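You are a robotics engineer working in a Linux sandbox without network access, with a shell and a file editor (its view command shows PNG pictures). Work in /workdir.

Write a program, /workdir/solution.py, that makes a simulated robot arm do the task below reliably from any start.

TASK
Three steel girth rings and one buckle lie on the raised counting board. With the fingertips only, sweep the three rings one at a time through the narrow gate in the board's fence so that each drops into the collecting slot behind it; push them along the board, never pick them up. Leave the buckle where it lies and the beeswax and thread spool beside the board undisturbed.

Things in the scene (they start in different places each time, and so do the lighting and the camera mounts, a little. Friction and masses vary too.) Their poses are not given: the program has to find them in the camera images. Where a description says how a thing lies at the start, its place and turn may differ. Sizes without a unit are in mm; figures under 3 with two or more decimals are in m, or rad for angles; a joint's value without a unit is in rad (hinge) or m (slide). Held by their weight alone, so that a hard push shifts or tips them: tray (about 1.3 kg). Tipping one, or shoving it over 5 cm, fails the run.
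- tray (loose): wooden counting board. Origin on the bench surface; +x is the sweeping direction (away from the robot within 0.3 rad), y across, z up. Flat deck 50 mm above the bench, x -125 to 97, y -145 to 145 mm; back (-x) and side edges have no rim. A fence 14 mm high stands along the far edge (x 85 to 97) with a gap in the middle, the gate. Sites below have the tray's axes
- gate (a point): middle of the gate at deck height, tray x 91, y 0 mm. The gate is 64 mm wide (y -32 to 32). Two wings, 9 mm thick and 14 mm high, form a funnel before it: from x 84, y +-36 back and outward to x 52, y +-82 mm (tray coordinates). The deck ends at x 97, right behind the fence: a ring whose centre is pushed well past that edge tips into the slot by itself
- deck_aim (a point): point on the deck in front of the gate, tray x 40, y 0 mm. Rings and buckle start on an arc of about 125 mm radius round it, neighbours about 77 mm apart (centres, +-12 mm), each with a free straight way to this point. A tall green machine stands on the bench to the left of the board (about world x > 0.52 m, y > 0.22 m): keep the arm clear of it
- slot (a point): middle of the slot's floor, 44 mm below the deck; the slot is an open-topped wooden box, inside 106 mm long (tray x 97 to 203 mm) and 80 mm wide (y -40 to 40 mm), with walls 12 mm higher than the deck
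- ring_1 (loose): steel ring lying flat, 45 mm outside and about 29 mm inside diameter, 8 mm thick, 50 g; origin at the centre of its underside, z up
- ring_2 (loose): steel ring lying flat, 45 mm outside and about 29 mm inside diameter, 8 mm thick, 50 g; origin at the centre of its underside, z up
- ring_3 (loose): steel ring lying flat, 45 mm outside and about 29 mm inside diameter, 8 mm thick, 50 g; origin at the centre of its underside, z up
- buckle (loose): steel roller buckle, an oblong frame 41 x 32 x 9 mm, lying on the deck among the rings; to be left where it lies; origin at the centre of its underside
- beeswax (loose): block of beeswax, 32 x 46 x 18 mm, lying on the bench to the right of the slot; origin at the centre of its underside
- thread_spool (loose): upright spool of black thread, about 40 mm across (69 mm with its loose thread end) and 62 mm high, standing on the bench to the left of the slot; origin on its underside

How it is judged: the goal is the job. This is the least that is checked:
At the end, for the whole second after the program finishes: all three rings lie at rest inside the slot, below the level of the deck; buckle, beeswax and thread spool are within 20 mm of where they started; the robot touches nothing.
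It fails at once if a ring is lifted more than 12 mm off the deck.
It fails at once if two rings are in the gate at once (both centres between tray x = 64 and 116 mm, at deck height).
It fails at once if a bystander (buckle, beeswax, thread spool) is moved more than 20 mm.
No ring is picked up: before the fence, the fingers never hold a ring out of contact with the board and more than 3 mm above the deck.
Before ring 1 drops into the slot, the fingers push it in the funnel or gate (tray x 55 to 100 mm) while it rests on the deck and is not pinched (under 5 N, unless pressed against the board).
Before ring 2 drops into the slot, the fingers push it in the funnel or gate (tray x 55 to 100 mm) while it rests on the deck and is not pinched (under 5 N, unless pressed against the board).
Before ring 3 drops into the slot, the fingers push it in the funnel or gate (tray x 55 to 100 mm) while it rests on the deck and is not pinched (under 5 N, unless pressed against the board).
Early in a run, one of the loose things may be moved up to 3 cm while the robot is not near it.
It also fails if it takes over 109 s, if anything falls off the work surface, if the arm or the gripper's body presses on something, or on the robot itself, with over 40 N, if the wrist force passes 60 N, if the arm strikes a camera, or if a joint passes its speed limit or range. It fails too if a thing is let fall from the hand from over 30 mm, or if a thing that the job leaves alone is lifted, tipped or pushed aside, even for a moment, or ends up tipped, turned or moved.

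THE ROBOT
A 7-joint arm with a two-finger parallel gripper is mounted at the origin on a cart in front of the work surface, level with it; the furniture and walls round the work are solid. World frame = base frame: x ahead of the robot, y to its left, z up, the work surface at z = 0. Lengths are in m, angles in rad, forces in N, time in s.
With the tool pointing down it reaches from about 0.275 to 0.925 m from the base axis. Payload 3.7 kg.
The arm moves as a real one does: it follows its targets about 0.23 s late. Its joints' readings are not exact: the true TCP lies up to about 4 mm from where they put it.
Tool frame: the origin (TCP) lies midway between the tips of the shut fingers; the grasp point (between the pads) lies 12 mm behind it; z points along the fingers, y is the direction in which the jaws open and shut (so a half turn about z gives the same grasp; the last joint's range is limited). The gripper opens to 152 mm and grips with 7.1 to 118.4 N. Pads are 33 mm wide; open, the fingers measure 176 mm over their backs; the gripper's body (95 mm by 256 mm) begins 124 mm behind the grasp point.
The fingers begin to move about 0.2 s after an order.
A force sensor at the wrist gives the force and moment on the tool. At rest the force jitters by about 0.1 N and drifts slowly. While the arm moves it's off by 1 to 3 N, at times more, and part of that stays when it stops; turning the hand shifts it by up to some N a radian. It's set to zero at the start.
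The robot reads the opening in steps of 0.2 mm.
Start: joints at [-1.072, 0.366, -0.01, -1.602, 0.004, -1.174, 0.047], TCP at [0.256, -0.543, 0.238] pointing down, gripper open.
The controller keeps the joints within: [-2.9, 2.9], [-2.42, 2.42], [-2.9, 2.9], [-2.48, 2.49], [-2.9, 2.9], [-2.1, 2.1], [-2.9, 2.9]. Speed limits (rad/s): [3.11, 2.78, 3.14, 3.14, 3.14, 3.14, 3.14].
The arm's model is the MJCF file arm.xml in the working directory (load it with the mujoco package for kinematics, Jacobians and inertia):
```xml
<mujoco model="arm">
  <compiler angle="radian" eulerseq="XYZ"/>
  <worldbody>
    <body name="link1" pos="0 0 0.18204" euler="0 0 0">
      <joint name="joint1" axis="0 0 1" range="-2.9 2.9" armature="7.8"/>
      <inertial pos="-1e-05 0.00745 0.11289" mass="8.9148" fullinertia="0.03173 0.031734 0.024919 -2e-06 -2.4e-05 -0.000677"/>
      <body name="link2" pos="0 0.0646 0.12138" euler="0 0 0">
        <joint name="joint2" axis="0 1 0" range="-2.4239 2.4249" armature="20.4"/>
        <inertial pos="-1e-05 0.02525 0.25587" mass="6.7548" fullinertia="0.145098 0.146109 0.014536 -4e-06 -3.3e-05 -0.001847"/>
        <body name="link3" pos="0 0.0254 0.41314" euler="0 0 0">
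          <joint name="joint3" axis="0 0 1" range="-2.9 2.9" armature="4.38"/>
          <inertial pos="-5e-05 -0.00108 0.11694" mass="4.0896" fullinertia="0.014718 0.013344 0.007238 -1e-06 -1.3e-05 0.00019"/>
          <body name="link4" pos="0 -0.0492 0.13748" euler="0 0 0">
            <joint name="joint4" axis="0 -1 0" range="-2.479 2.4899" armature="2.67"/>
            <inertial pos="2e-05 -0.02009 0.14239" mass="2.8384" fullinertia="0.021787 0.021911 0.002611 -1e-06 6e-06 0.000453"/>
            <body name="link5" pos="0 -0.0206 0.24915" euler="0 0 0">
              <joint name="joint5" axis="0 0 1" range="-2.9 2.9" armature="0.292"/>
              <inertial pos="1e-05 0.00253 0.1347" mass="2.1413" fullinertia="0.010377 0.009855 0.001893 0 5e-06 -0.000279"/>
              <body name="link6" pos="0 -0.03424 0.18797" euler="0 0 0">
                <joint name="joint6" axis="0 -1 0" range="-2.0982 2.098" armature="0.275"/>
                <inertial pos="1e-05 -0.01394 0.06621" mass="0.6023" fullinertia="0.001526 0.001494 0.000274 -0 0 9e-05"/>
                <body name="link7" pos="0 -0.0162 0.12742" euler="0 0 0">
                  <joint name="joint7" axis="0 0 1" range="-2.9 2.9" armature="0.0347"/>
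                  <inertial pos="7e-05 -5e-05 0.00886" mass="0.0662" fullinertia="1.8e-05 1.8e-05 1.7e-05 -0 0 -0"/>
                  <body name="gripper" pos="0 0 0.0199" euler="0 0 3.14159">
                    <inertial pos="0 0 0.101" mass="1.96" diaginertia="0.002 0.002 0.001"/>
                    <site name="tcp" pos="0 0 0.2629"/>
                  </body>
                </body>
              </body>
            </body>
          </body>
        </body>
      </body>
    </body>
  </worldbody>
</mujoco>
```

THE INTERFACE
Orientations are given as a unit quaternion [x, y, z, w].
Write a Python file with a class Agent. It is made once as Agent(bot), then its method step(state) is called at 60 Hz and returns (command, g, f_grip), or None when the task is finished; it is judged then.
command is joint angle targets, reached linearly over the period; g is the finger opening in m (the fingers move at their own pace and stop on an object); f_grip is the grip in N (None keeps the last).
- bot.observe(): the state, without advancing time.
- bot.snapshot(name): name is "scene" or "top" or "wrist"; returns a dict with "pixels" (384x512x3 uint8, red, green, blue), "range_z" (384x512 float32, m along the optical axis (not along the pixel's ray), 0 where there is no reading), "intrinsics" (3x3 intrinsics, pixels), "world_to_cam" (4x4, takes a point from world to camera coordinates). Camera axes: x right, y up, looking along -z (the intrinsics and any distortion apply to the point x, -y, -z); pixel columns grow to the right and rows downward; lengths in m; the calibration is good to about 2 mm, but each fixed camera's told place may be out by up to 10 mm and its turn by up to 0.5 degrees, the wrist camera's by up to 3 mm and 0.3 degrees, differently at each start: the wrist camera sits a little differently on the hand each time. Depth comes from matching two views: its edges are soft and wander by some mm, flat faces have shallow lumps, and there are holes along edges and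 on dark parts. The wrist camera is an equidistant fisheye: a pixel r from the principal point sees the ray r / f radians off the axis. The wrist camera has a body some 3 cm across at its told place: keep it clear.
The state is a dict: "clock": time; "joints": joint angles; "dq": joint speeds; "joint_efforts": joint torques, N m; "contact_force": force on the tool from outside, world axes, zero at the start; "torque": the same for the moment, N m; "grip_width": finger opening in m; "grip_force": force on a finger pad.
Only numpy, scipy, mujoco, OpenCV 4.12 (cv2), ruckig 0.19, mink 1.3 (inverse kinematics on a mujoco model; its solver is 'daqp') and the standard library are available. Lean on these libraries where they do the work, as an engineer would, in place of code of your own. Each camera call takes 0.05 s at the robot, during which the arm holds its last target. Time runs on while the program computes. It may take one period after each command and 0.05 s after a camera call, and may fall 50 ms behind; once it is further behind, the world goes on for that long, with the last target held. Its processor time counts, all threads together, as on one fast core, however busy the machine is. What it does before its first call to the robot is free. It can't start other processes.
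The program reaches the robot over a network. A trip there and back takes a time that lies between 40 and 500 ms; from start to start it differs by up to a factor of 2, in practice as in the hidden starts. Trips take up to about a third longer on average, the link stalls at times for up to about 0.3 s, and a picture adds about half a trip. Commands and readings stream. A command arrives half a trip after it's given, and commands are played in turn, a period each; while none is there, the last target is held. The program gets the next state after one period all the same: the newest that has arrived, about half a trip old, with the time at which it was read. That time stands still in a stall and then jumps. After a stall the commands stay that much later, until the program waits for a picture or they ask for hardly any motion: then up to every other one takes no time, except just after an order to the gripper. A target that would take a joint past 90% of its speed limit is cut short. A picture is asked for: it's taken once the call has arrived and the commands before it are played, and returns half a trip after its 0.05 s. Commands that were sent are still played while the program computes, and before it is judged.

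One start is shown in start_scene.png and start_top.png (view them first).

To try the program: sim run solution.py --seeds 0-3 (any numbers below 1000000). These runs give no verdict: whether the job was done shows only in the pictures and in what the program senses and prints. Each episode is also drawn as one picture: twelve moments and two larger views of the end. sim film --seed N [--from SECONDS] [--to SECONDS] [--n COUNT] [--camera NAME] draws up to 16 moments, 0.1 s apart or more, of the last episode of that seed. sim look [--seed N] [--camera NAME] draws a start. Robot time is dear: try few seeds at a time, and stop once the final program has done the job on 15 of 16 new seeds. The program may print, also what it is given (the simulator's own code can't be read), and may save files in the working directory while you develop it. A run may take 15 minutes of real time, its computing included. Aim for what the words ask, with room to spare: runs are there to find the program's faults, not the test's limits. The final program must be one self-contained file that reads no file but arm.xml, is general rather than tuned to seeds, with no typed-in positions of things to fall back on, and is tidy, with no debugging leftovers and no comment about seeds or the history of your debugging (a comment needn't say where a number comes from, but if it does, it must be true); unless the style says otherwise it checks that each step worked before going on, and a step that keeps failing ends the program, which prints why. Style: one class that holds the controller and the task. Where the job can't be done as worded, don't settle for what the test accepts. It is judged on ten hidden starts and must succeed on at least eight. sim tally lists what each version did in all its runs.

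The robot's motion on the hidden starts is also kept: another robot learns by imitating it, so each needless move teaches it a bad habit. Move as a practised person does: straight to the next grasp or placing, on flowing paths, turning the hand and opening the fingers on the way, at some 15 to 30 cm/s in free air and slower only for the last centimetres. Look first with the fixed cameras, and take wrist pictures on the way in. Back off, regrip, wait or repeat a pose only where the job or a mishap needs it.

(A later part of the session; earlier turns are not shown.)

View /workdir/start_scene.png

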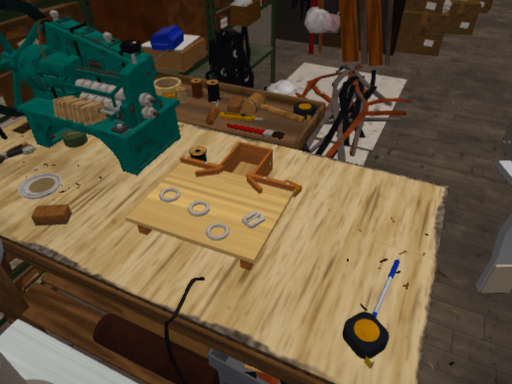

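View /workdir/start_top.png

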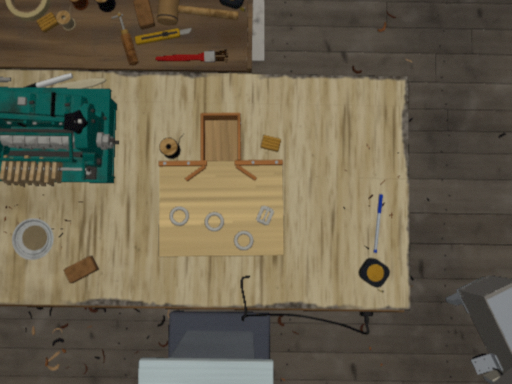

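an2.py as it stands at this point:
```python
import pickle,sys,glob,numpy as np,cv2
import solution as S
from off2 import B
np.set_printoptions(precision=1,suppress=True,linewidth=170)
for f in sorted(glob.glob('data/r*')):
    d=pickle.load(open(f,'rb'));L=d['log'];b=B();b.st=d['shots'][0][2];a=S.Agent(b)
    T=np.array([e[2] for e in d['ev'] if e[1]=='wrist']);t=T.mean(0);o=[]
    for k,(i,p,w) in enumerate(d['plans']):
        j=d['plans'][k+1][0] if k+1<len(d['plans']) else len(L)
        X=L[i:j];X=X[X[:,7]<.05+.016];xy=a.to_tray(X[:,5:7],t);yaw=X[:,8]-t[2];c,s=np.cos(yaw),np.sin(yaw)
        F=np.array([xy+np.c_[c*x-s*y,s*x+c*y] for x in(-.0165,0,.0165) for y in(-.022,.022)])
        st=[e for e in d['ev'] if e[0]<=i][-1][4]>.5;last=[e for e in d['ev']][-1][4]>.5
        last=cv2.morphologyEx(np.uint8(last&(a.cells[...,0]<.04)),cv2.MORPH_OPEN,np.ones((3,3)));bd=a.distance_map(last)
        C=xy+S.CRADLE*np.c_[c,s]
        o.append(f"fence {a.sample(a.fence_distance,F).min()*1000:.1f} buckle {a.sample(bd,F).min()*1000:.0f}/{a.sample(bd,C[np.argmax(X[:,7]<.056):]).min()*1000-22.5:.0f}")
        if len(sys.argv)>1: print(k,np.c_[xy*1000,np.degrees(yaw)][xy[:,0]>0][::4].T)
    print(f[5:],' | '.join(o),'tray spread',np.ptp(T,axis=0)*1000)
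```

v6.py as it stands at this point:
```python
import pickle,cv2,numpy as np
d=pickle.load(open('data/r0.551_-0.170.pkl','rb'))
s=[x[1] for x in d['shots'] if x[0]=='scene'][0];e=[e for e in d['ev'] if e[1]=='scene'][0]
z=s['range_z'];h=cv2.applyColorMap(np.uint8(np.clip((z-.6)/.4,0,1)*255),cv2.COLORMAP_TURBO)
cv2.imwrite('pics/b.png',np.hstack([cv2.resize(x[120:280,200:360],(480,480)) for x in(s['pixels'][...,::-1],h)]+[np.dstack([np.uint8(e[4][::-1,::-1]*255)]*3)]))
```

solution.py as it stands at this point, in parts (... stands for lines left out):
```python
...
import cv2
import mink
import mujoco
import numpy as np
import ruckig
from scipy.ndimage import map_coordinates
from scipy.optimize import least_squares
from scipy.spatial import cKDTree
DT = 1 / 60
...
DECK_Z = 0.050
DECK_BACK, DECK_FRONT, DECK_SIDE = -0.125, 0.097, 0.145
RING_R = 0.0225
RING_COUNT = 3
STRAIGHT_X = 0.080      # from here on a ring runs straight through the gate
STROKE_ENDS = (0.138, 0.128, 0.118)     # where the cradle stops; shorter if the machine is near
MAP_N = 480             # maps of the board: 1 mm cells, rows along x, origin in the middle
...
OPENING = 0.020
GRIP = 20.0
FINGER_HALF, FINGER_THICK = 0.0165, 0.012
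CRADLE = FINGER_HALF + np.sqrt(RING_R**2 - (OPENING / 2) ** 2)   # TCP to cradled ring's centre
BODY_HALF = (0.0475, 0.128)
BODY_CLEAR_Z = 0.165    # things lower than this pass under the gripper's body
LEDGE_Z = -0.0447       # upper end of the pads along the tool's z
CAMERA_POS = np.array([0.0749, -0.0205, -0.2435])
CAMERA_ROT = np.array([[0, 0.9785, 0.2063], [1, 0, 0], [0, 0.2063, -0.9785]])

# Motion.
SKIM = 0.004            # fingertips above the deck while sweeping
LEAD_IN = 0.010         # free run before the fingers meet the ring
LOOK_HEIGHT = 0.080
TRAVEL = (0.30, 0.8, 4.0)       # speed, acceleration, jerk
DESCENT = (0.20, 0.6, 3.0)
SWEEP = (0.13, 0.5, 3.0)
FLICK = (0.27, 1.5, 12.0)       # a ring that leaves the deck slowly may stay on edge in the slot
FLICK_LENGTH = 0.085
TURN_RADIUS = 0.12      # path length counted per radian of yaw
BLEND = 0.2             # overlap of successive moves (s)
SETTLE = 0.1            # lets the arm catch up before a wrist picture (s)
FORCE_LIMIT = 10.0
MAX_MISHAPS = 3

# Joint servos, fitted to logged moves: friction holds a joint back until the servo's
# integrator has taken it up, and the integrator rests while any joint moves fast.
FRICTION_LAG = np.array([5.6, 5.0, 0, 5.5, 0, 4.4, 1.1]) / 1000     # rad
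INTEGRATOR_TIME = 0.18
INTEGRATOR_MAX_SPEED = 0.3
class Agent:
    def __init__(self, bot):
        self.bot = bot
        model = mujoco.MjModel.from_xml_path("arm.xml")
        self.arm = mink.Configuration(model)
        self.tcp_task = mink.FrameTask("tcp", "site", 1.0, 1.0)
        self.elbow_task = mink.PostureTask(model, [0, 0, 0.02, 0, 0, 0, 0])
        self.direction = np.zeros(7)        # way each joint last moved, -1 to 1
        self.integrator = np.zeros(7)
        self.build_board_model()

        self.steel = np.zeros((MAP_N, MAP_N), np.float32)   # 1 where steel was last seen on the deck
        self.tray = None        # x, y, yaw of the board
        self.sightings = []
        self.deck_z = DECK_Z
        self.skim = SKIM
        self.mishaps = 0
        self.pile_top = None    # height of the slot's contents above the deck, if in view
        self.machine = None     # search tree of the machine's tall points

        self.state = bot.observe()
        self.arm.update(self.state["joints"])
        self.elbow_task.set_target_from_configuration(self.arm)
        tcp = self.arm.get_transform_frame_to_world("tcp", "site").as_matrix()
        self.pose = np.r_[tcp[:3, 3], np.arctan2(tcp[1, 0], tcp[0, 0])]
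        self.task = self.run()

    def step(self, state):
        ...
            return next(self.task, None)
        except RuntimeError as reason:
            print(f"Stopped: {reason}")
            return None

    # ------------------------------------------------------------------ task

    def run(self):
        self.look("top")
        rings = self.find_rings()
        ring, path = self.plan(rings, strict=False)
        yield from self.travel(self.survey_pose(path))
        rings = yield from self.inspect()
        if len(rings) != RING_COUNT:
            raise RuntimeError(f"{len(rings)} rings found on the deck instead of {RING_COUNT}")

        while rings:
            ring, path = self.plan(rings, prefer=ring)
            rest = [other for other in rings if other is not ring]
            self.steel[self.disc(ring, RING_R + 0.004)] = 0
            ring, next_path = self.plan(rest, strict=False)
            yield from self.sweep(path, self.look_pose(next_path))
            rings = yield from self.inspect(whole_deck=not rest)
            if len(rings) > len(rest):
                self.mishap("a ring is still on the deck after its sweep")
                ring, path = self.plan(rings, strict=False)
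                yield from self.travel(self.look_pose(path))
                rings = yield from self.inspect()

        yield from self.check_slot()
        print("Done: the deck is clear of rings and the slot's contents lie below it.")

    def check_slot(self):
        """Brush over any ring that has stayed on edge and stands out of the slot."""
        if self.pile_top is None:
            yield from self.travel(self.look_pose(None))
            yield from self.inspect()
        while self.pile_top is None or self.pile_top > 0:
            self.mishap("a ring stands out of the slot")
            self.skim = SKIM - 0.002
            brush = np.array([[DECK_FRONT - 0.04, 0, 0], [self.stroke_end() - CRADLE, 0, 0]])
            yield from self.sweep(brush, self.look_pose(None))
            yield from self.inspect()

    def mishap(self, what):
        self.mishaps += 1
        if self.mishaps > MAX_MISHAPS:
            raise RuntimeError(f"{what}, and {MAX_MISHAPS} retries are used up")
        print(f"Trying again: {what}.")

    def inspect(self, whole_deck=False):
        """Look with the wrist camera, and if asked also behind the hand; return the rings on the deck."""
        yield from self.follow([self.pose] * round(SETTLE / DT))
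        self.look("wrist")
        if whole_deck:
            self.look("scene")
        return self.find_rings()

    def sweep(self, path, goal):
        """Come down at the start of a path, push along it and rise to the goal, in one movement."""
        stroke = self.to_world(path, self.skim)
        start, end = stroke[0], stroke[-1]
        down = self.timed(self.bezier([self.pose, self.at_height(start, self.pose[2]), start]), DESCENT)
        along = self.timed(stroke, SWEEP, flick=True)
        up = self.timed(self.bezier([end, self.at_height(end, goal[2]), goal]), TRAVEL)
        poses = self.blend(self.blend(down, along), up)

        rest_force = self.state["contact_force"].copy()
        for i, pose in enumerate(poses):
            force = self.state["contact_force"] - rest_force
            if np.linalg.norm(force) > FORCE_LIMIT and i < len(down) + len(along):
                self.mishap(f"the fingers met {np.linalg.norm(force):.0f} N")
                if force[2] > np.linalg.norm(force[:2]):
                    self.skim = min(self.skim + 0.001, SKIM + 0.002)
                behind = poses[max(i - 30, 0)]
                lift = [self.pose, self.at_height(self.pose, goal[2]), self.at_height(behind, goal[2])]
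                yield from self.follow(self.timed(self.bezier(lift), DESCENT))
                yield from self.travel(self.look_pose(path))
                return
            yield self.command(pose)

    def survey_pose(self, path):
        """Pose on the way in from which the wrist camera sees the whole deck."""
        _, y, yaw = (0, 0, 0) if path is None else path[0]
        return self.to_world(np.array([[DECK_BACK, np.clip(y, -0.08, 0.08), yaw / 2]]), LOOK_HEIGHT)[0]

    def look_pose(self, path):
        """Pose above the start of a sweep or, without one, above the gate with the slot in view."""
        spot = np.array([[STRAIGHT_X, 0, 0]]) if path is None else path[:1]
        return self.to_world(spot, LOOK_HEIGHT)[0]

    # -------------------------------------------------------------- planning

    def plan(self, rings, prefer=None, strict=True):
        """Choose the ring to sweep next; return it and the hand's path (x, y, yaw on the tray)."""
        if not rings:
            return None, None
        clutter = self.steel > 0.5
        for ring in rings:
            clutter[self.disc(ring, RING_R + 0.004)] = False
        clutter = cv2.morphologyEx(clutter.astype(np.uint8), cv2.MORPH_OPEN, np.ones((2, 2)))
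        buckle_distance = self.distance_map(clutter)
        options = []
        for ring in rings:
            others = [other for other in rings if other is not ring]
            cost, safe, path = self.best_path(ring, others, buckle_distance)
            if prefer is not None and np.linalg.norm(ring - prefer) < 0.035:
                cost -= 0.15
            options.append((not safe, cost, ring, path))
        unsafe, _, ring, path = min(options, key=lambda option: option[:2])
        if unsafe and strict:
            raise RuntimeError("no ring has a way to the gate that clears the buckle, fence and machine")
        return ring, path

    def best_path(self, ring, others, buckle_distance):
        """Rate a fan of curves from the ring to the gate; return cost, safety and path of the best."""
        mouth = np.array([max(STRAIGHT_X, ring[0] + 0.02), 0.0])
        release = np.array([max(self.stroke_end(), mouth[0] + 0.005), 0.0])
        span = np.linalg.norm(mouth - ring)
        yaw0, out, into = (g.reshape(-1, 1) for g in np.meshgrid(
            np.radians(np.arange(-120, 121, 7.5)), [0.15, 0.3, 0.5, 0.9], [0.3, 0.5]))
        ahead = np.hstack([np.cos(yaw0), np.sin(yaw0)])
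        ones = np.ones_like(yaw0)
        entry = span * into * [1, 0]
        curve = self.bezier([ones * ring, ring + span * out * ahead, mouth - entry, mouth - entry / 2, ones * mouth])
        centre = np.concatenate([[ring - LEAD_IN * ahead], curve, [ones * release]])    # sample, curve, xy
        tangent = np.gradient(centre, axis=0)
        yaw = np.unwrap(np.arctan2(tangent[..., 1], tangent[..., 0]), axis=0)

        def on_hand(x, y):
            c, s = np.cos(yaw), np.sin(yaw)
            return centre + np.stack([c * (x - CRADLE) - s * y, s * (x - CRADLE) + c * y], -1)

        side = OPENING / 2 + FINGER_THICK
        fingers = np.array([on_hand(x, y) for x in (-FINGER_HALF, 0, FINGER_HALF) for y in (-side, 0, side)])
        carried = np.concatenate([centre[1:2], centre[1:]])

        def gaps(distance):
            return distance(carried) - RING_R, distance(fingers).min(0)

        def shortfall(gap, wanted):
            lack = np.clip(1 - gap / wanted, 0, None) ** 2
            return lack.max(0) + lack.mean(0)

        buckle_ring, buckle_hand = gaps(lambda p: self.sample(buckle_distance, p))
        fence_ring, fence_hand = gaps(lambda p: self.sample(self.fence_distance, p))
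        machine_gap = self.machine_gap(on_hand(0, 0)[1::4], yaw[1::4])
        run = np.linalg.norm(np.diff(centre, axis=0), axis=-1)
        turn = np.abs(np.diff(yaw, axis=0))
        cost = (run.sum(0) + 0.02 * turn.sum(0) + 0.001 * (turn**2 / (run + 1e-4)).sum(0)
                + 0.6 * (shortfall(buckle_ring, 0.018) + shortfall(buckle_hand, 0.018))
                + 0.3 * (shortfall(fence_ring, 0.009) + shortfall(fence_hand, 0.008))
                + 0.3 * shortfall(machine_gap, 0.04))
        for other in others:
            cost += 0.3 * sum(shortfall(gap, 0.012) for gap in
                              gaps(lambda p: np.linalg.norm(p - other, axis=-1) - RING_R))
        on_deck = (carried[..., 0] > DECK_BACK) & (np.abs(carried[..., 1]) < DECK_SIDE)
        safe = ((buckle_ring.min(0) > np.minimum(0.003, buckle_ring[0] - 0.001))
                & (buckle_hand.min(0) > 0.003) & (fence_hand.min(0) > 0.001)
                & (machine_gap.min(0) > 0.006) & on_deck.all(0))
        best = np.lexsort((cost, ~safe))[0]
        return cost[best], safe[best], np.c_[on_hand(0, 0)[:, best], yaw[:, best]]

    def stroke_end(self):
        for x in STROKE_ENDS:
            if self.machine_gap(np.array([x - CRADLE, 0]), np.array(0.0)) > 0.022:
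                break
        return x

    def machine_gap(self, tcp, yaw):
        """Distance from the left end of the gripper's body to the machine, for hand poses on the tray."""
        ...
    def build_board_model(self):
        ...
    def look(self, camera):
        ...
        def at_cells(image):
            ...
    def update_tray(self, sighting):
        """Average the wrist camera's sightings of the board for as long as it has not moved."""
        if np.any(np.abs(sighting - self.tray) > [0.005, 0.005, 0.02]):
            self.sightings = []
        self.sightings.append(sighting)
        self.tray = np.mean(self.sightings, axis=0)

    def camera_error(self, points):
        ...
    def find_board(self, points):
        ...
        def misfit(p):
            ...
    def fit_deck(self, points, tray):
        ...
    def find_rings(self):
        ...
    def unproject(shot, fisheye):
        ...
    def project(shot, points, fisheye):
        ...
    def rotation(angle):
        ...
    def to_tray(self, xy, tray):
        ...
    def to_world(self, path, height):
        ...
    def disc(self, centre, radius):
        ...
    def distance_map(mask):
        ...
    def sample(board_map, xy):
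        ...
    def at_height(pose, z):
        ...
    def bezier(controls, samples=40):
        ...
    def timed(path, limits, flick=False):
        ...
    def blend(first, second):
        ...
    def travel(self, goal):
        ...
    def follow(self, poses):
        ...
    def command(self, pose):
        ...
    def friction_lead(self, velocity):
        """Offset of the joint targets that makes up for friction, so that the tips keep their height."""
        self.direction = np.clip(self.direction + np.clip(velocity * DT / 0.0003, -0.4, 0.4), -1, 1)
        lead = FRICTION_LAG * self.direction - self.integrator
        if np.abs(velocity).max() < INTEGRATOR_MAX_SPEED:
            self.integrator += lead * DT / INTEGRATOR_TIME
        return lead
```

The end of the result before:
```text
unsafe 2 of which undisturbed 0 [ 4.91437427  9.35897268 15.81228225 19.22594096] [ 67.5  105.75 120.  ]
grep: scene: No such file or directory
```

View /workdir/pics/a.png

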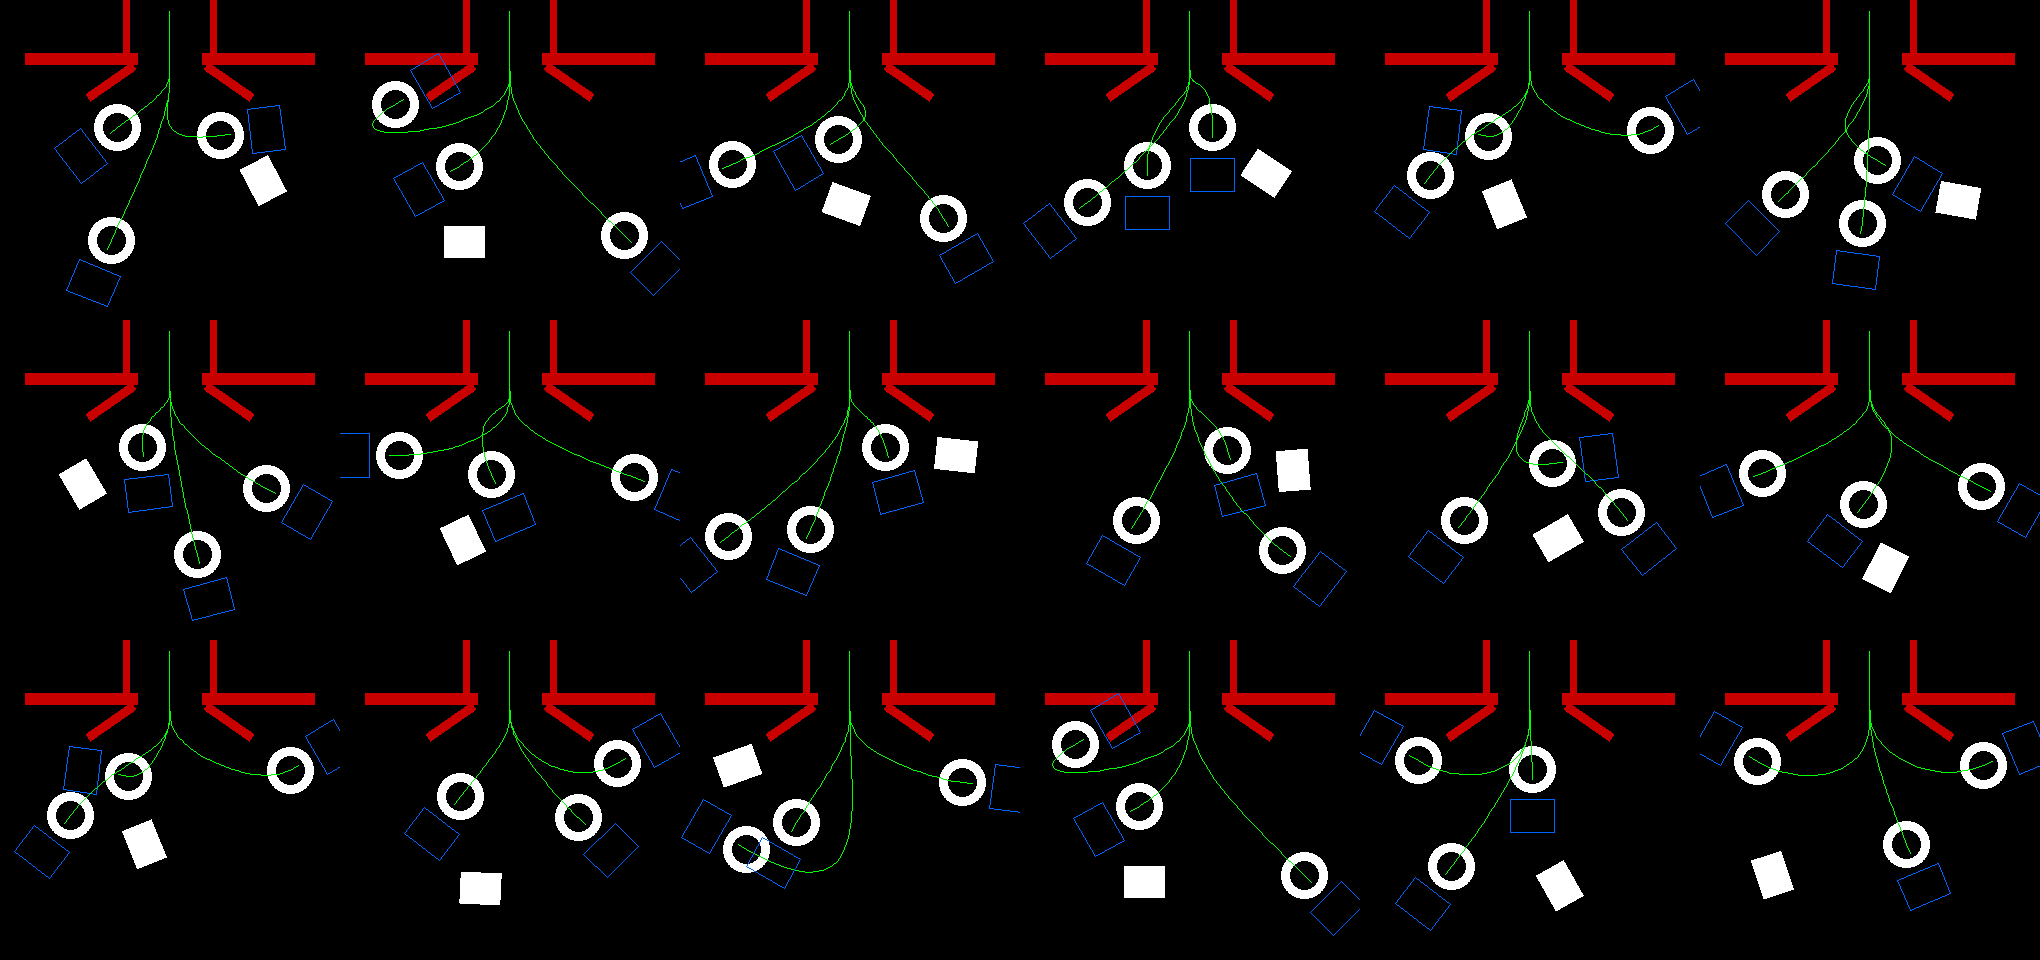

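```bash
cd /workdir; ls data; sim tally | tail -8; python an.py && python an2.py
```

View /workdir/pics/a.png

```text
c0_904.pkl
c1_903.pkl
c2_905.pkl
c3_902.pkl
p0.517.pkl
p0.551.pkl
p0.582.pkl
r0.517_0.068.pkl
r0.548_-0.228.pkl
r0.551_-0.008.pkl
r0.590_-0.144.pkl
version 1, cap.py: 4 runs, on seeds 0-3; peak wrist force 0 N, highest fall 0 mm, largest shift of a thing to be left alone 0 mm
version 2, probe.py: 3 runs, on seeds 0-2; peak wrist force 35 N, highest fall 0 mm, largest shift of a thing to be left alone 0 mm
version 3, dev.py: 3 runs, on seeds 0-2; peak wrist force 3 N, highest fall 12 mm, largest shift of a thing to be left alone 0 mm
version 4, dev.py: 4 runs, on seeds 0-3; peak wrist force 5 N, highest fall 15 mm, largest shift of a thing to be left alone 0 mm
version 5, dev.py: 4 runs, on seeds 10-11,16,31; peak wrist force 4 N, highest fall 14 mm, largest shift of a thing to be left alone 0 mm
version 6, dev.py: 4 runs, on seeds 1,11,16,31; peak wrist force 7 N, highest fall 19 mm, largest shift of a thing to be left alone 0 mm
The program as it stands hasn't run.
r0.517_0.068.pkl z[-0.0,0.6] lat 1.9 yaw 2 y0 15 short 4 | z[-0.1,0.7] lat 2.6 yaw 2 y0 -15 short 4 | z[-0.5,0.5] lat 5.2 yaw 5 y0 -60 short 2
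r0.548_-0.228.pkl z[1.3,2.6] lat 3.1 yaw 5 y0 -30 short 3 | z[-2.1,1.0] lat 1.9 yaw 5 y0 68 short 5 | z[-0.2,1.0] lat 2.2 yaw 3 y0 -38 short 5
r0.551_-0.008.pkl z[0.0,3.1] lat 4.7 yaw 5 y0 -75 short 3 | z[-0.1,0.8] lat 1.8 yaw 2 y0 22 short 6 | z[-0.1,0.9] lat 1.8 yaw 2 y0 -15 short 3
r0.590_-0.144.pkl z[-0.1,0.8] lat 1.2 yaw 2 y0 15 short 4 | z[-0.3,2.0] lat 3.7 yaw 5 y0 -68 short 5 | z[-0.1,0.9] lat 2.1 yaw 3 y0 -30 short 5
r0.517_0.068.pkl fence 9.3 buckle 31/30 | fence 9.5 buckle 70/73 | fence 7.5 buckle 77/90 tray spread [ 0.4  1.3 10.8]
r0.548_-0.228.pkl fence 9.4 buckle 19/102 | fence 7.9 buckle 48/52 | fence 8.4 buckle 50/55 tray spread [0.8 1.9 8.7]
r0.551_-0.008.pkl fence 8.1 buckle 37/50 | fence 8.3 buckle 29/27 | fence 9.4 buckle 65/70 tray spread [0.6 1.9 6.9]
r0.590_-0.144.pkl fence 7.4 buckle 37/38 | fence 8.4 buckle 80/98 | fence 7.7 buckle 72/80 tray spread [1.8 1.3 7.7]
```

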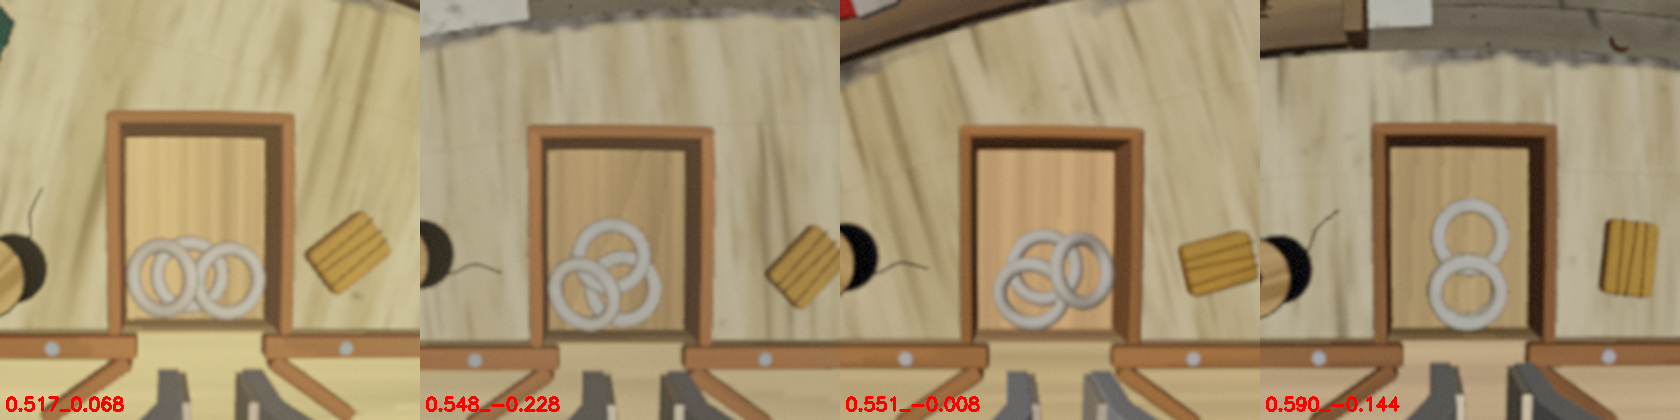

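```bash
cd /workdir; sim film --seed 31 --from 14.6 --to 16.2 --n 16 --camera wrist; cat > f.py <<'E'
import pickle,glob,numpy as np,cv2
exec(open('j.py').read().split("d=pickle")[0])
rows=[]
for f in sorted(glob.glob('data/r*')):
    d=pickle.load(open(f,'rb'));L=d['log'];F=L[:,9:12];i=np.argmax(np.linalg.norm(F,axis=1));print(f,L[i,0],F[i],L[i,7]*1000)
    rows.append(plot([(L[:,7]-.05)/.012,F[:,2]/12,np.hypot(F[:,0],F[:,1])/12],h=300,w=1900)[:220])
    for z in(4,8):cv2.line(rows[-1],(0,150-z*150//12),(1900,150-z*150//12),(180,180,180))
cv2.imwrite('pics/b.png',np.vstack(rows))
E
python f.py
```

View /workdir/pics/b.png

```text
picture: /workdir/pics/part_1_31.png
data/r0.517_0.068.pkl 6.8583 [ 4.   3.1 -0.7] 76.82758343079004
data/r0.548_-0.228.pkl 6.1833 [-2.   0.9  8.6] 56.272792085359846
data/r0.551_-0.008.pkl 13.0333 [ 2.5 -3.4  0.5] 79.14286948381277
data/r0.590_-0.144.pkl 10.3917 [-4.8 -1.4 -0. ] 55.213708590677754
```

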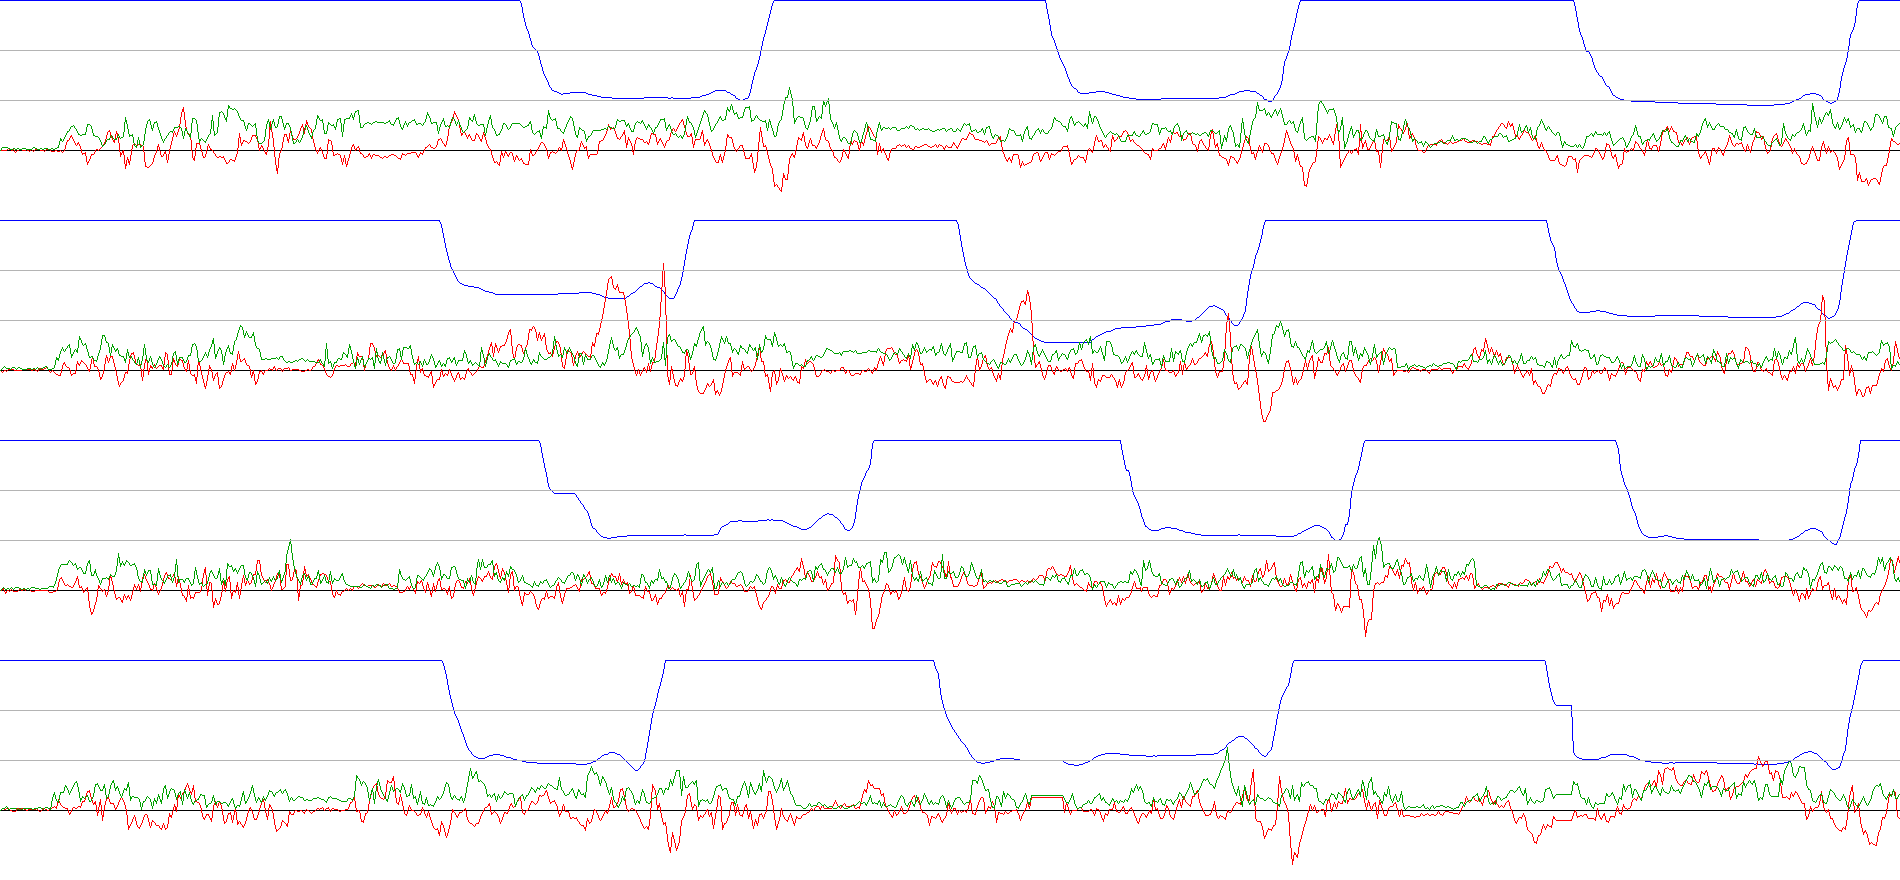

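```bash
cd /workdir; cat > tu.py <<'E'
exec(open('pl.py').read().split('rg=np')[0])
rg=np.random.default_rng(1);runs=[]
S.BLEND=float(__import__('sys').argv[1])
for n in range(40):
    a.tray=np.array([rg.uniform(.49,.59),rg.uniform(-.24,0),rg.uniform(-.3,.3)]);a.steel[:]=0
    an=rg.uniform(-1.2,1.2);r=np.array([.04,0])-rg.uniform(.07,.14)*np.array([np.cos(an),np.sin(an)]);_,p=a.plan([r],strict=False)
    D=[]
    def rec(g):
        for o in g:D.append(a.arm.q.copy())
    rec(a.travel(a.to_world(np.array([[.08,0,0]]),.04)[0]) if n%3 else a.travel(np.array([.3,-.45,.2,-1.])));rec(a.travel(a.look_pose(p) if n%3 else a.survey_pose(p)));rec(a.follow([a.pose]*40));rec(a.sweep(p,a.look_pose(None)));rec(a.follow([a.pose]*10))
    D=np.array(D);I=np.array([fk(q) for q in filt(D)]);w=a.to_world(p,0);low=I[:,2]<.062
    con=low&(np.linalg.norm(I[:,:2]-w[0,:2],axis=1)>.009)&(a.to_tray(I[:,:2],a.tray)[:,0]<.06);runs.append((D,I,low,con))
def ff(D,dl,g,rate,lead):
    s=np.zeros(7);I=s*0;o=[];vf=s*0;prev=s*0
    for q,v in zip(D,np.diff(D,axis=0,prepend=D[:1])*60):
        vf=vf+(v-vf)*(1-np.exp(-1/60/max(lead,1e-3)))
        s=np.clip(s+np.clip(vf/60/dl,-rate,rate),-1,1);u=g*F*s-I
        if abs(v).max()<.3:I=I+u/60/.18
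        o.append(q+u+lead*60*g*F*(s-prev));prev=s
    return np.array(o)
for c in [(1,0,1,0),(.0003,1,.4,0),(.0001,1,.4,0),(.001,1,.4,0),(.002,1,.4,0),(.0003,.7,.4,0),(.0003,1,.2,0),(.0003,1,.4,.05),(.0003,1,.4,.09),(.0001,1,.4,.09),(.001,1,.4,.05)]:
    E=[]
    for D,I,low,con in runs:
        T=np.array([fk(q) for q in arm(ff(D,*c))[low]]);z=T[:,2]*1000-54;E.append([z.min(),z[con[low]].max(),1000*np.hypot(*(T-I[low])[con[low],:2].T).max()])
    E=np.array(E);print(c,np.percentile(E[:,0],[0,10,50]).round(1),np.percentile(E[:,1],[50,90,100]).round(1),np.percentile(E[:,2],[50,100]).round(1))
E
for b in 0.2 0.1; do (OMP_NUM_THREADS=1 python tu.py $b > tu$b.txt &) ; done; sleep 45; cat tu0.2.txt; echo; cat tu0.1.txt
```

View /workdir/pics/part_1_31.png

```text
(1, 0, 1, 0) [-4.9 -2.6 -1.1] [0.  0.9 1.7] [5.4 7.1]
(0.0003, 1, 0.4, 0) [-3.1 -0.8  0. ] [0.3 1.7 2.9] [2.7 4.2]
(0.0001, 1, 0.4, 0) [-3.9 -0.9  0. ] [0.3 1.7 3.3] [2.8 4.2]
(0.001, 1, 0.4, 0) [-1.  -0.4  0. ] [0.4 1.7 2. ] [2.4 4.1]
(0.002, 1, 0.4, 0) [-0.8 -0.4  0. ] [0.4 1.7 1.8] [2.2 3.8]
(0.0003, 0.7, 0.4, 0) [-3.9 -1.4 -0.2] [0.1 1.5 2.6] [3.4 4.9]
(0.0003, 1, 0.2, 0) [-2.  -0.5  0. ] [0.4 1.5 2.6] [2.4 3.8]
(0.0003, 1, 0.4, 0.05) [-0.2  0.   0.1] [0.8 1.9 2.2] [1.9 3.8]
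(0.0003, 1, 0.4, 0.09) [0.  0.1 0.2] [1.3 1.5 3.2] [2.2 3.5]
(0.0001, 1, 0.4, 0.09) [0.  0.1 0.2] [1.3 1.5 3.2] [2.2 2.9]
(0.001, 1, 0.4, 0.05) [-0.1  0.   0.1] [0.8 1.8 2.3] [1.9 3.4]

(1, 0, 1, 0) [-4.3 -2.4 -1.6] [0.  0.3 0.9] [5.  6.8]
(0.0003, 1, 0.4, 0) [-2.3 -0.6 -0.3] [0.2 1.3 1.7] [1.8 4. ]
(0.0001, 1, 0.4, 0) [-3.9 -0.8 -0.3] [0.2 1.3 2.4] [2.1 4. ]
(0.001, 1, 0.4, 0) [-1.  -0.5 -0.3] [0.2 1.2 1.4] [1.4 3.5]
(0.002, 1, 0.4, 0) [-1.2 -0.5 -0.4] [0.3 1.1 2.2] [1.5 3.5]
(0.0003, 0.7, 0.4, 0) [-3.  -1.3 -0.8] [0.1 1.  1.6] [2.5 4.4]
(0.0003, 1, 0.2, 0) [-2.1 -0.6 -0.4] [0.3 1.1 1.6] [1.5 3.8]
(0.0003, 1, 0.4, 0.05) [-0.2  0.   0.1] [0.5 1.3 1.5] [1.7 3.3]
(0.0003, 1, 0.4, 0.09) [0.  0.1 0.2] [0.9 1.1 3.3] [2.  2.9]
(0.0001, 1, 0.4, 0.09) [0.  0.1 0.2] [0.9 1.1 2.6] [2.  2.6]
(0.001, 1, 0.4, 0.05) [-0.3 -0.   0.1] [0.5 1.3 2.5] [1.7 3.3]
```

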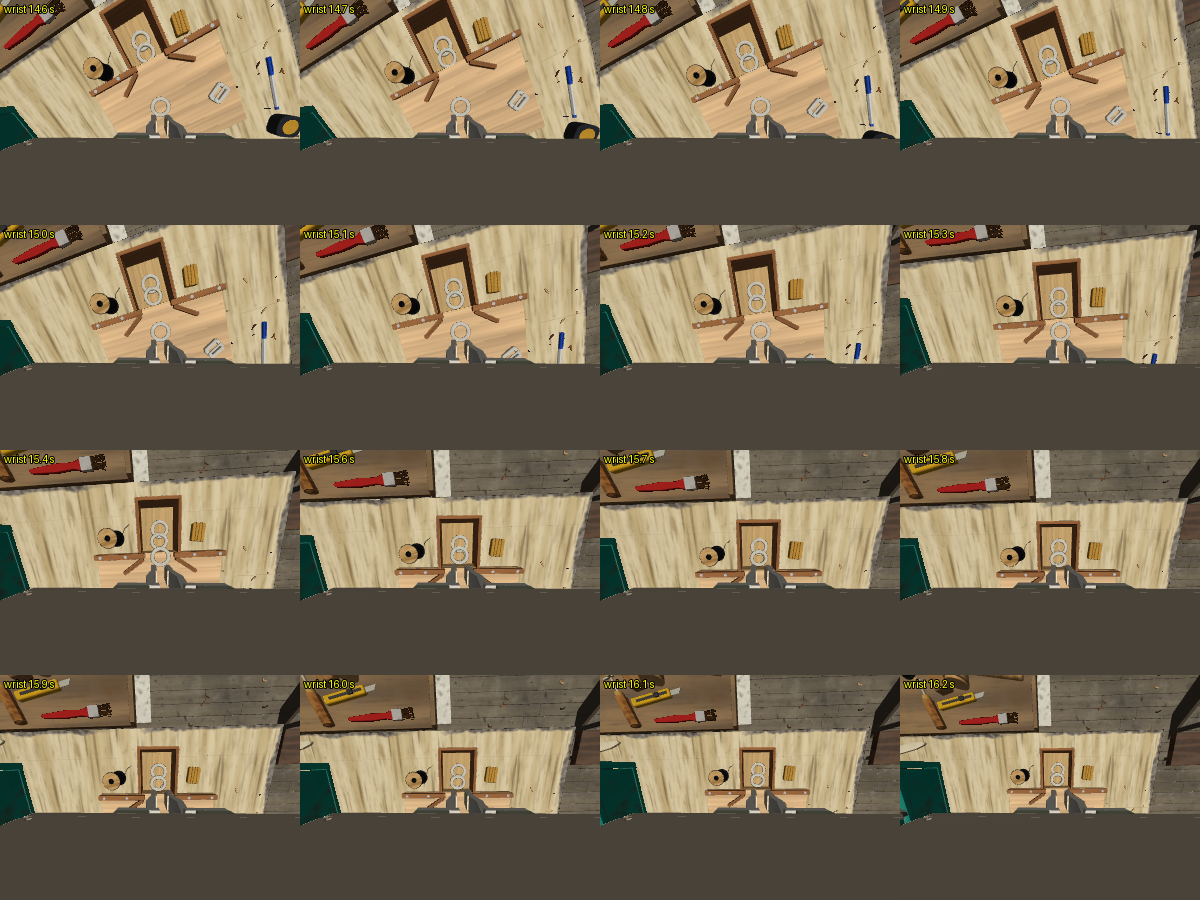

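```bash
cd /workdir; python - <<'E'
s=open('solution.py').read()
def R(a,b):
    global s
    assert a in s,a
    s=s.replace(a,b)
R('velocity * DT / 0.0003','velocity * DT / 0.0015')
R('BLEND = 0.2 ','BLEND = 0.15')
R('SKIM = 0.004 ','SKIM = 0.0035')
R('FLICK = (0.27','FLICK = (0.25')
R('FORCE_LIMIT = 10.0','FORCE_LIMIT = 15.0')
a=s.index("    def run(self):");b=s.index("    def survey_pose")
s=s[:a]+'''    def run(self):
        self.look("top")
        ring, path, _ = self.plan(self.find_rings())
        yield from self.travel(self.survey_pose(path))
        rings = yield from self.inspect()
        while len(rings) != RING_COUNT:
            rings = yield from self.resurvey(f"{len(rings)} rings seen on the deck instead of {RING_COUNT}")

        while rings:
            ring, path, safe = self.plan(rings, prefer=ring)
            if not safe:
                rings = yield from self.resurvey("no ring has a way that clears the buckle, fence and machine")
                continue
            rest = [other for other in rings if other is not ring]
            self.steel[self.disc(ring, RING_R + 0.004)] = 0
            ring, next_path, _ = self.plan(rest)
            if not (yield from self.sweep(path, self.look_pose(next_path))):
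                rings = yield from self.resurvey("the fingers ran into something")
                continue
            rings = yield from self.inspect(whole_deck=not rest)
            if len(rings) != len(rest):
                rings = yield from self.resurvey(f"{len(rings)} rings on the deck after a sweep, not {len(rest)}")

        yield from self.check_slot()
        print(f"Done: no ring is left on the deck; the pile in the slot ends {-self.pile_top * 1000:.0f} mm below it.")

    def check_slot(self):
        """Brush over any ring that has stayed on edge and stands out of the slot."""
        while self.pile_top is None or self.pile_top > 0:
            if self.pile_top is None:
                self.mishap("the slot is not in view")
                yield from self.travel(self.look_pose(None))
            else:
                self.mishap("a ring stands out of the slot")
                self.skim = SKIM - 0.0015
                brush = np.array([[DECK_FRONT - 0.04, 0, 0], [self.stroke_end() - CRADLE, 0, 0]])
                yield from self.sweep(brush, self.look_pose(None))
            yield from self.inspect()

    def mishap(self, what):
        self.mishaps += 1
        if self.mishaps > MAX_MISHAPS:
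            raise RuntimeError(f"{what}, and {MAX_MISHAPS} retries are used up")
        print(f"Trying again: {what}.")

    def resurvey(self, why):
        """After a mishap, look over the whole deck again; return the rings on it."""
        self.mishap(why)
        yield from self.travel(self.survey_pose(None))
        return (yield from self.inspect(whole_deck=True))

    def inspect(self, whole_deck=False):
        """Look with the wrist camera, and if asked also behind the hand; return the rings on the deck."""
        yield from self.follow([self.pose] * round(SETTLE / DT))
        if whole_deck:
            self.look("scene")
        self.look("wrist")
        return self.find_rings()

    def sweep(self, path, goal):
        """Come down, push along a path and rise to the goal in one movement; False if it was obstructed."""
        stroke = self.to_world(path, self.skim)
        start, end = stroke[0], stroke[-1]
        down = self.timed(self.bezier([self.pose, self.at_height(start, self.pose[2]), start]), DESCENT)
        along = self.timed(stroke, SWEEP, flick=True)
        up = self.timed(self.bezier([end, self.at_height(end, goal[2]), goal]), TRAVEL)

        rest_force = self.state["contact_force"].copy()
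        for i, pose in enumerate(self.blend(self.blend(down, along), up)):
            force = self.state["contact_force"] - rest_force
            if np.linalg.norm(force) > FORCE_LIMIT and i < len(down) + len(along):
                yield from self.travel(self.at_height(self.pose, goal[2]))
                return False
            yield self.command(pose)
        return True

'''+s[b:]
R('''    def plan(self, rings, prefer=None, strict=True):
        """Choose the ring to sweep next; return it and the hand's path (x, y, yaw on the tray)."""
        if not rings:
            return None, None
''','''    def plan(self, rings, prefer=None):
        """Choose the next ring; return it, the hand's path (x, y, yaw on the tray) and whether that is safe."""
        if not rings:
            return None, None, False
''')
R('''        if unsafe and strict:
            raise RuntimeError("no ring has a way to the gate that clears the buckle, fence and machine")
        return ring, path
''','''        return ring, path, not unsafe
''')
R('''        for other in others:
            cost += 0.3 * sum(shortfall(gap, 0.012) for gap in
                              gaps(lambda p: np.linalg.norm(p - other, axis=-1) - RING_R))
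''','')
R('''on_deck.all(0))
''','''on_deck.all(0))
        for other in others:
            ring_gap, hand_gap = gaps(lambda p: np.linalg.norm(p - other, axis=-1) - RING_R)
            cost += 0.3 * (shortfall(ring_gap, 0.012) + shortfall(hand_gap, 0.012))
            safe &= (hand_gap[0] > 0.003) & (ring_gap.min(0) > -0.005)
''')
R('''    def stroke_end(self):
''','''    def stroke_end(self):
        """The longest stroke through the gate that keeps the gripper's body off the machine."""
''')
R("        self.sightings = []\n        self.deck_z","        self.sightings = []     # the wrist camera's measurements of it\n        self.deck_z")
open('solution.py','w').write(s)
E
cat solution.py wrap.txt > dev.py
cat dev.py - > fault.py <<'E'
_B=Agent
class Agent(_B):
    n=0;faked=False
    def look(s,c):
        super().look(c)
        if c=='top':
            r=s.plan(s.find_rings())[0];m=s.disc(r,.026);s.steel[m]=0;s.steel=np.maximum(s.steel,np.float32(s.disc(r+[.02,.02],.0225)&~s.disc(r+[.02,.02],.0145)))
        if c=='wrist' and not s.find_rings() and not s.faked and s.pile_top is not None: s.pile_top=.003;s.faked=True
    def sweep(s,p,g):
        s.n+=1;s.t0=len(s.log)
        if s.n==1: s.skim=.015
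        if s.n==2: s.skim=SKIM
        return (yield from _A.sweep(s,p,g))
    def step(s,st):
        if s.n==3 and len(s.log)-s.t0==110: st=dict(st,contact_force=np.array([20.,0,0]))
        return super().step(st)
E
mv data/r* old/; sim run fault.py --seeds 2; mv data/r* old/; sed -i 's/yield from super().sweep(p,n)/return (yield from super().sweep(p,n))/' wrap.txt; cat solution.py wrap.txt > dev.py; sim run dev.py --seeds 11,16,40,41 > o.txt; grep -e ran -e peaks -e Done -e Try -e Stop -e rror o.txt; python an.py; python an2.py; sim tally | tail -3
```

View /workdir/pics/a.png

```text
seed 2: ran (20.72 s, 0.64 s of it while the program computed)
  peaks (forces smoothed over 0.04 s; joint_speed as a share of its limit): {'wrist_N': 2.84, 'joint_speed': 0.31}
  printed:
    0.00 top [ 0.5818 -0.0893 -0.2469] 0.05 None [[-0.093, -0.086], [-0.094, 0.034], [-0.047, -0.02]]
    2.80 wrist [ 0.5729 -0.0962 -0.2533] 0.05 None [[-0.092, 0.035], [-0.045, -0.019], [-0.091, -0.085]]
    7.20 wrist [ 0.5723 -0.0952 -0.2574] 0.0498 None [[-0.044, -0.02], [-0.089, -0.086], [-0.091, 0.034]]
    Trying again: 3 rings on the deck after a sweep, not 2.
    8.35 scene [ 0.5723 -0.0952 -0.2574] 0.0498 None [[-0.091, -0.084], [-0.093, 0.036], [-0.045, -0.017]]
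    8.35 wrist [ 0.5725 -0.0952 -0.2562] 0.0498 None [[-0.092, 0.035], [-0.045, -0.019], [-0.091, -0.085]]
    13.65 wrist [ 0.5729 -0.0956 -0.2551] 0.0498 -0.0299 [[-0.092, -0.084], [-0.046, -0.018]]
    Trying again: the fingers ran into something.
    17.84 scene [ 0.5729 -0.0956 -0.2551] 0.0498 -0.0299 [[-0.091, -0.083], [0.038, -0.0]]
    17.84 wrist [ 0.5728 -0.0956 -0.2551] 0.0498 None [[0.038, -0.002], [-0.091, -0.085]]
    Trying again: no ring has a way that clears the buckle, fence and machine.
    18.68 scene [ 0.5728 -0.0956 -0.2551] 0.0498 None [[-0.091, -0.083], [0.039, 0.001]]
    18.68 wrist [ 0.5727 -0.0957 -0.2547] 0.0493 None [[0.038, -0.002], [-0.091, -0.085]]
    Stopped: no ring has a way that clears the buckle, fence and machine, and 3 retries are used up
    data/r0.582_-0.089.pkl
seed 2 drawn, picture: /workdir/pics/film_23_2.png
1 run
seed 11: ran (20.12 s, 0.4 s of it while the program computed)
  peaks (forces smoothed over 0.04 s; joint_speed as a share of its limit): {'wrist_N': 2.9, 'joint_speed': 0.35}
    Done: no ring is left on the deck; the pile in the slot ends 19 mm below it.
seed 16: ran (19.16 s, 0.35 s of it while the program computed)
  peaks (forces smoothed over 0.04 s; joint_speed as a share of its limit): {'wrist_N': 4.41, 'joint_speed': 0.57}
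    Done: no ring is left on the deck; the pile in the slot ends 16 mm below it.
seed 40: ran (17.84 s, 0.44 s of it while the program computed)
  peaks (forces smoothed over 0.04 s; joint_speed as a share of its limit): {'wrist_N': 2.81, 'joint_speed': 0.48}
    Done: no ring is left on the deck; the pile in the slot ends 17 mm below it.
seed 41: ran (18.73 s, 0.49 s of it while the program computed)
  peaks (forces smoothed over 0.04 s; joint_speed as a share of its limit): {'wrist_N': 5.18, 'joint_speed': 0.52}
    Done: no ring is left on the deck; the pile in the slot ends 14 mm below it.
r0.521_-0.146.pkl z[-0.1,1.0] lat 1.1 yaw 2 y0 -22 short 4 | z[-0.1,0.8] lat 2.5 yaw 2 y0 22 short 4 | z[-0.1,1.2] lat 2.9 yaw 5 y0 52 short 3
r0.546_-0.115.pkl z[-0.1,0.9] lat 1.7 yaw 3 y0 22 short 4 | z[-0.3,0.9] lat 1.8 yaw 2 y0 -15 short 4 | z[-0.7,2.3] lat 1.9 yaw 5 y0 60 short 3
r0.548_-0.228.pkl z[0.8,2.1] lat 3.7 yaw 5 y0 -30 short 3 | z[-1.0,2.4] lat 2.0 yaw 5 y0 68 short 4 | z[-0.2,1.0] lat 2.0 yaw 3 y0 -38 short 4
r0.551_-0.008.pkl z[0.2,2.8] lat 3.8 yaw 5 y0 -75 short 2 | z[-0.1,0.7] lat 2.1 yaw 2 y0 22 short 5 | z[-0.1,0.8] lat 1.5 yaw 2 y0 -15 short 3
r0.521_-0.146.pkl fence 9.0 buckle 30/28 | fence 9.5 buckle 74/80 | fence 9.4 buckle 81/97 tray spread [ 0.8  1.4 10.1]
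r0.546_-0.115.pkl fence 8.8 buckle 68/74 | fence 9.2 buckle 34/34 | fence 9.2 buckle 72/89 tray spread [0.8 1.5 8.7]
r0.548_-0.228.pkl fence 8.5 buckle 18/36 | fence 9.3 buckle 51/54 | fence 9.9 buckle 51/56 tray spread [ 1.8  5.6 20.3]
r0.551_-0.008.pkl fence 7.9 buckle 37/50 | fence 9.2 buckle 28/27 | fence 9.5 buckle 65/70 tray spread [0.5 1.7 5.6]
version 7, fault.py: 1 runs, on seeds 2; peak wrist force 3 N, highest fall 14 mm, largest shift of a thing to be left alone 0 mm
version 8, dev.py: 4 runs, on seeds 11,16,40-41; peak wrist force 5 N, highest fall 15 mm, largest shift of a thing to be left alone 0 mm
The program as it stands hasn't run.
```

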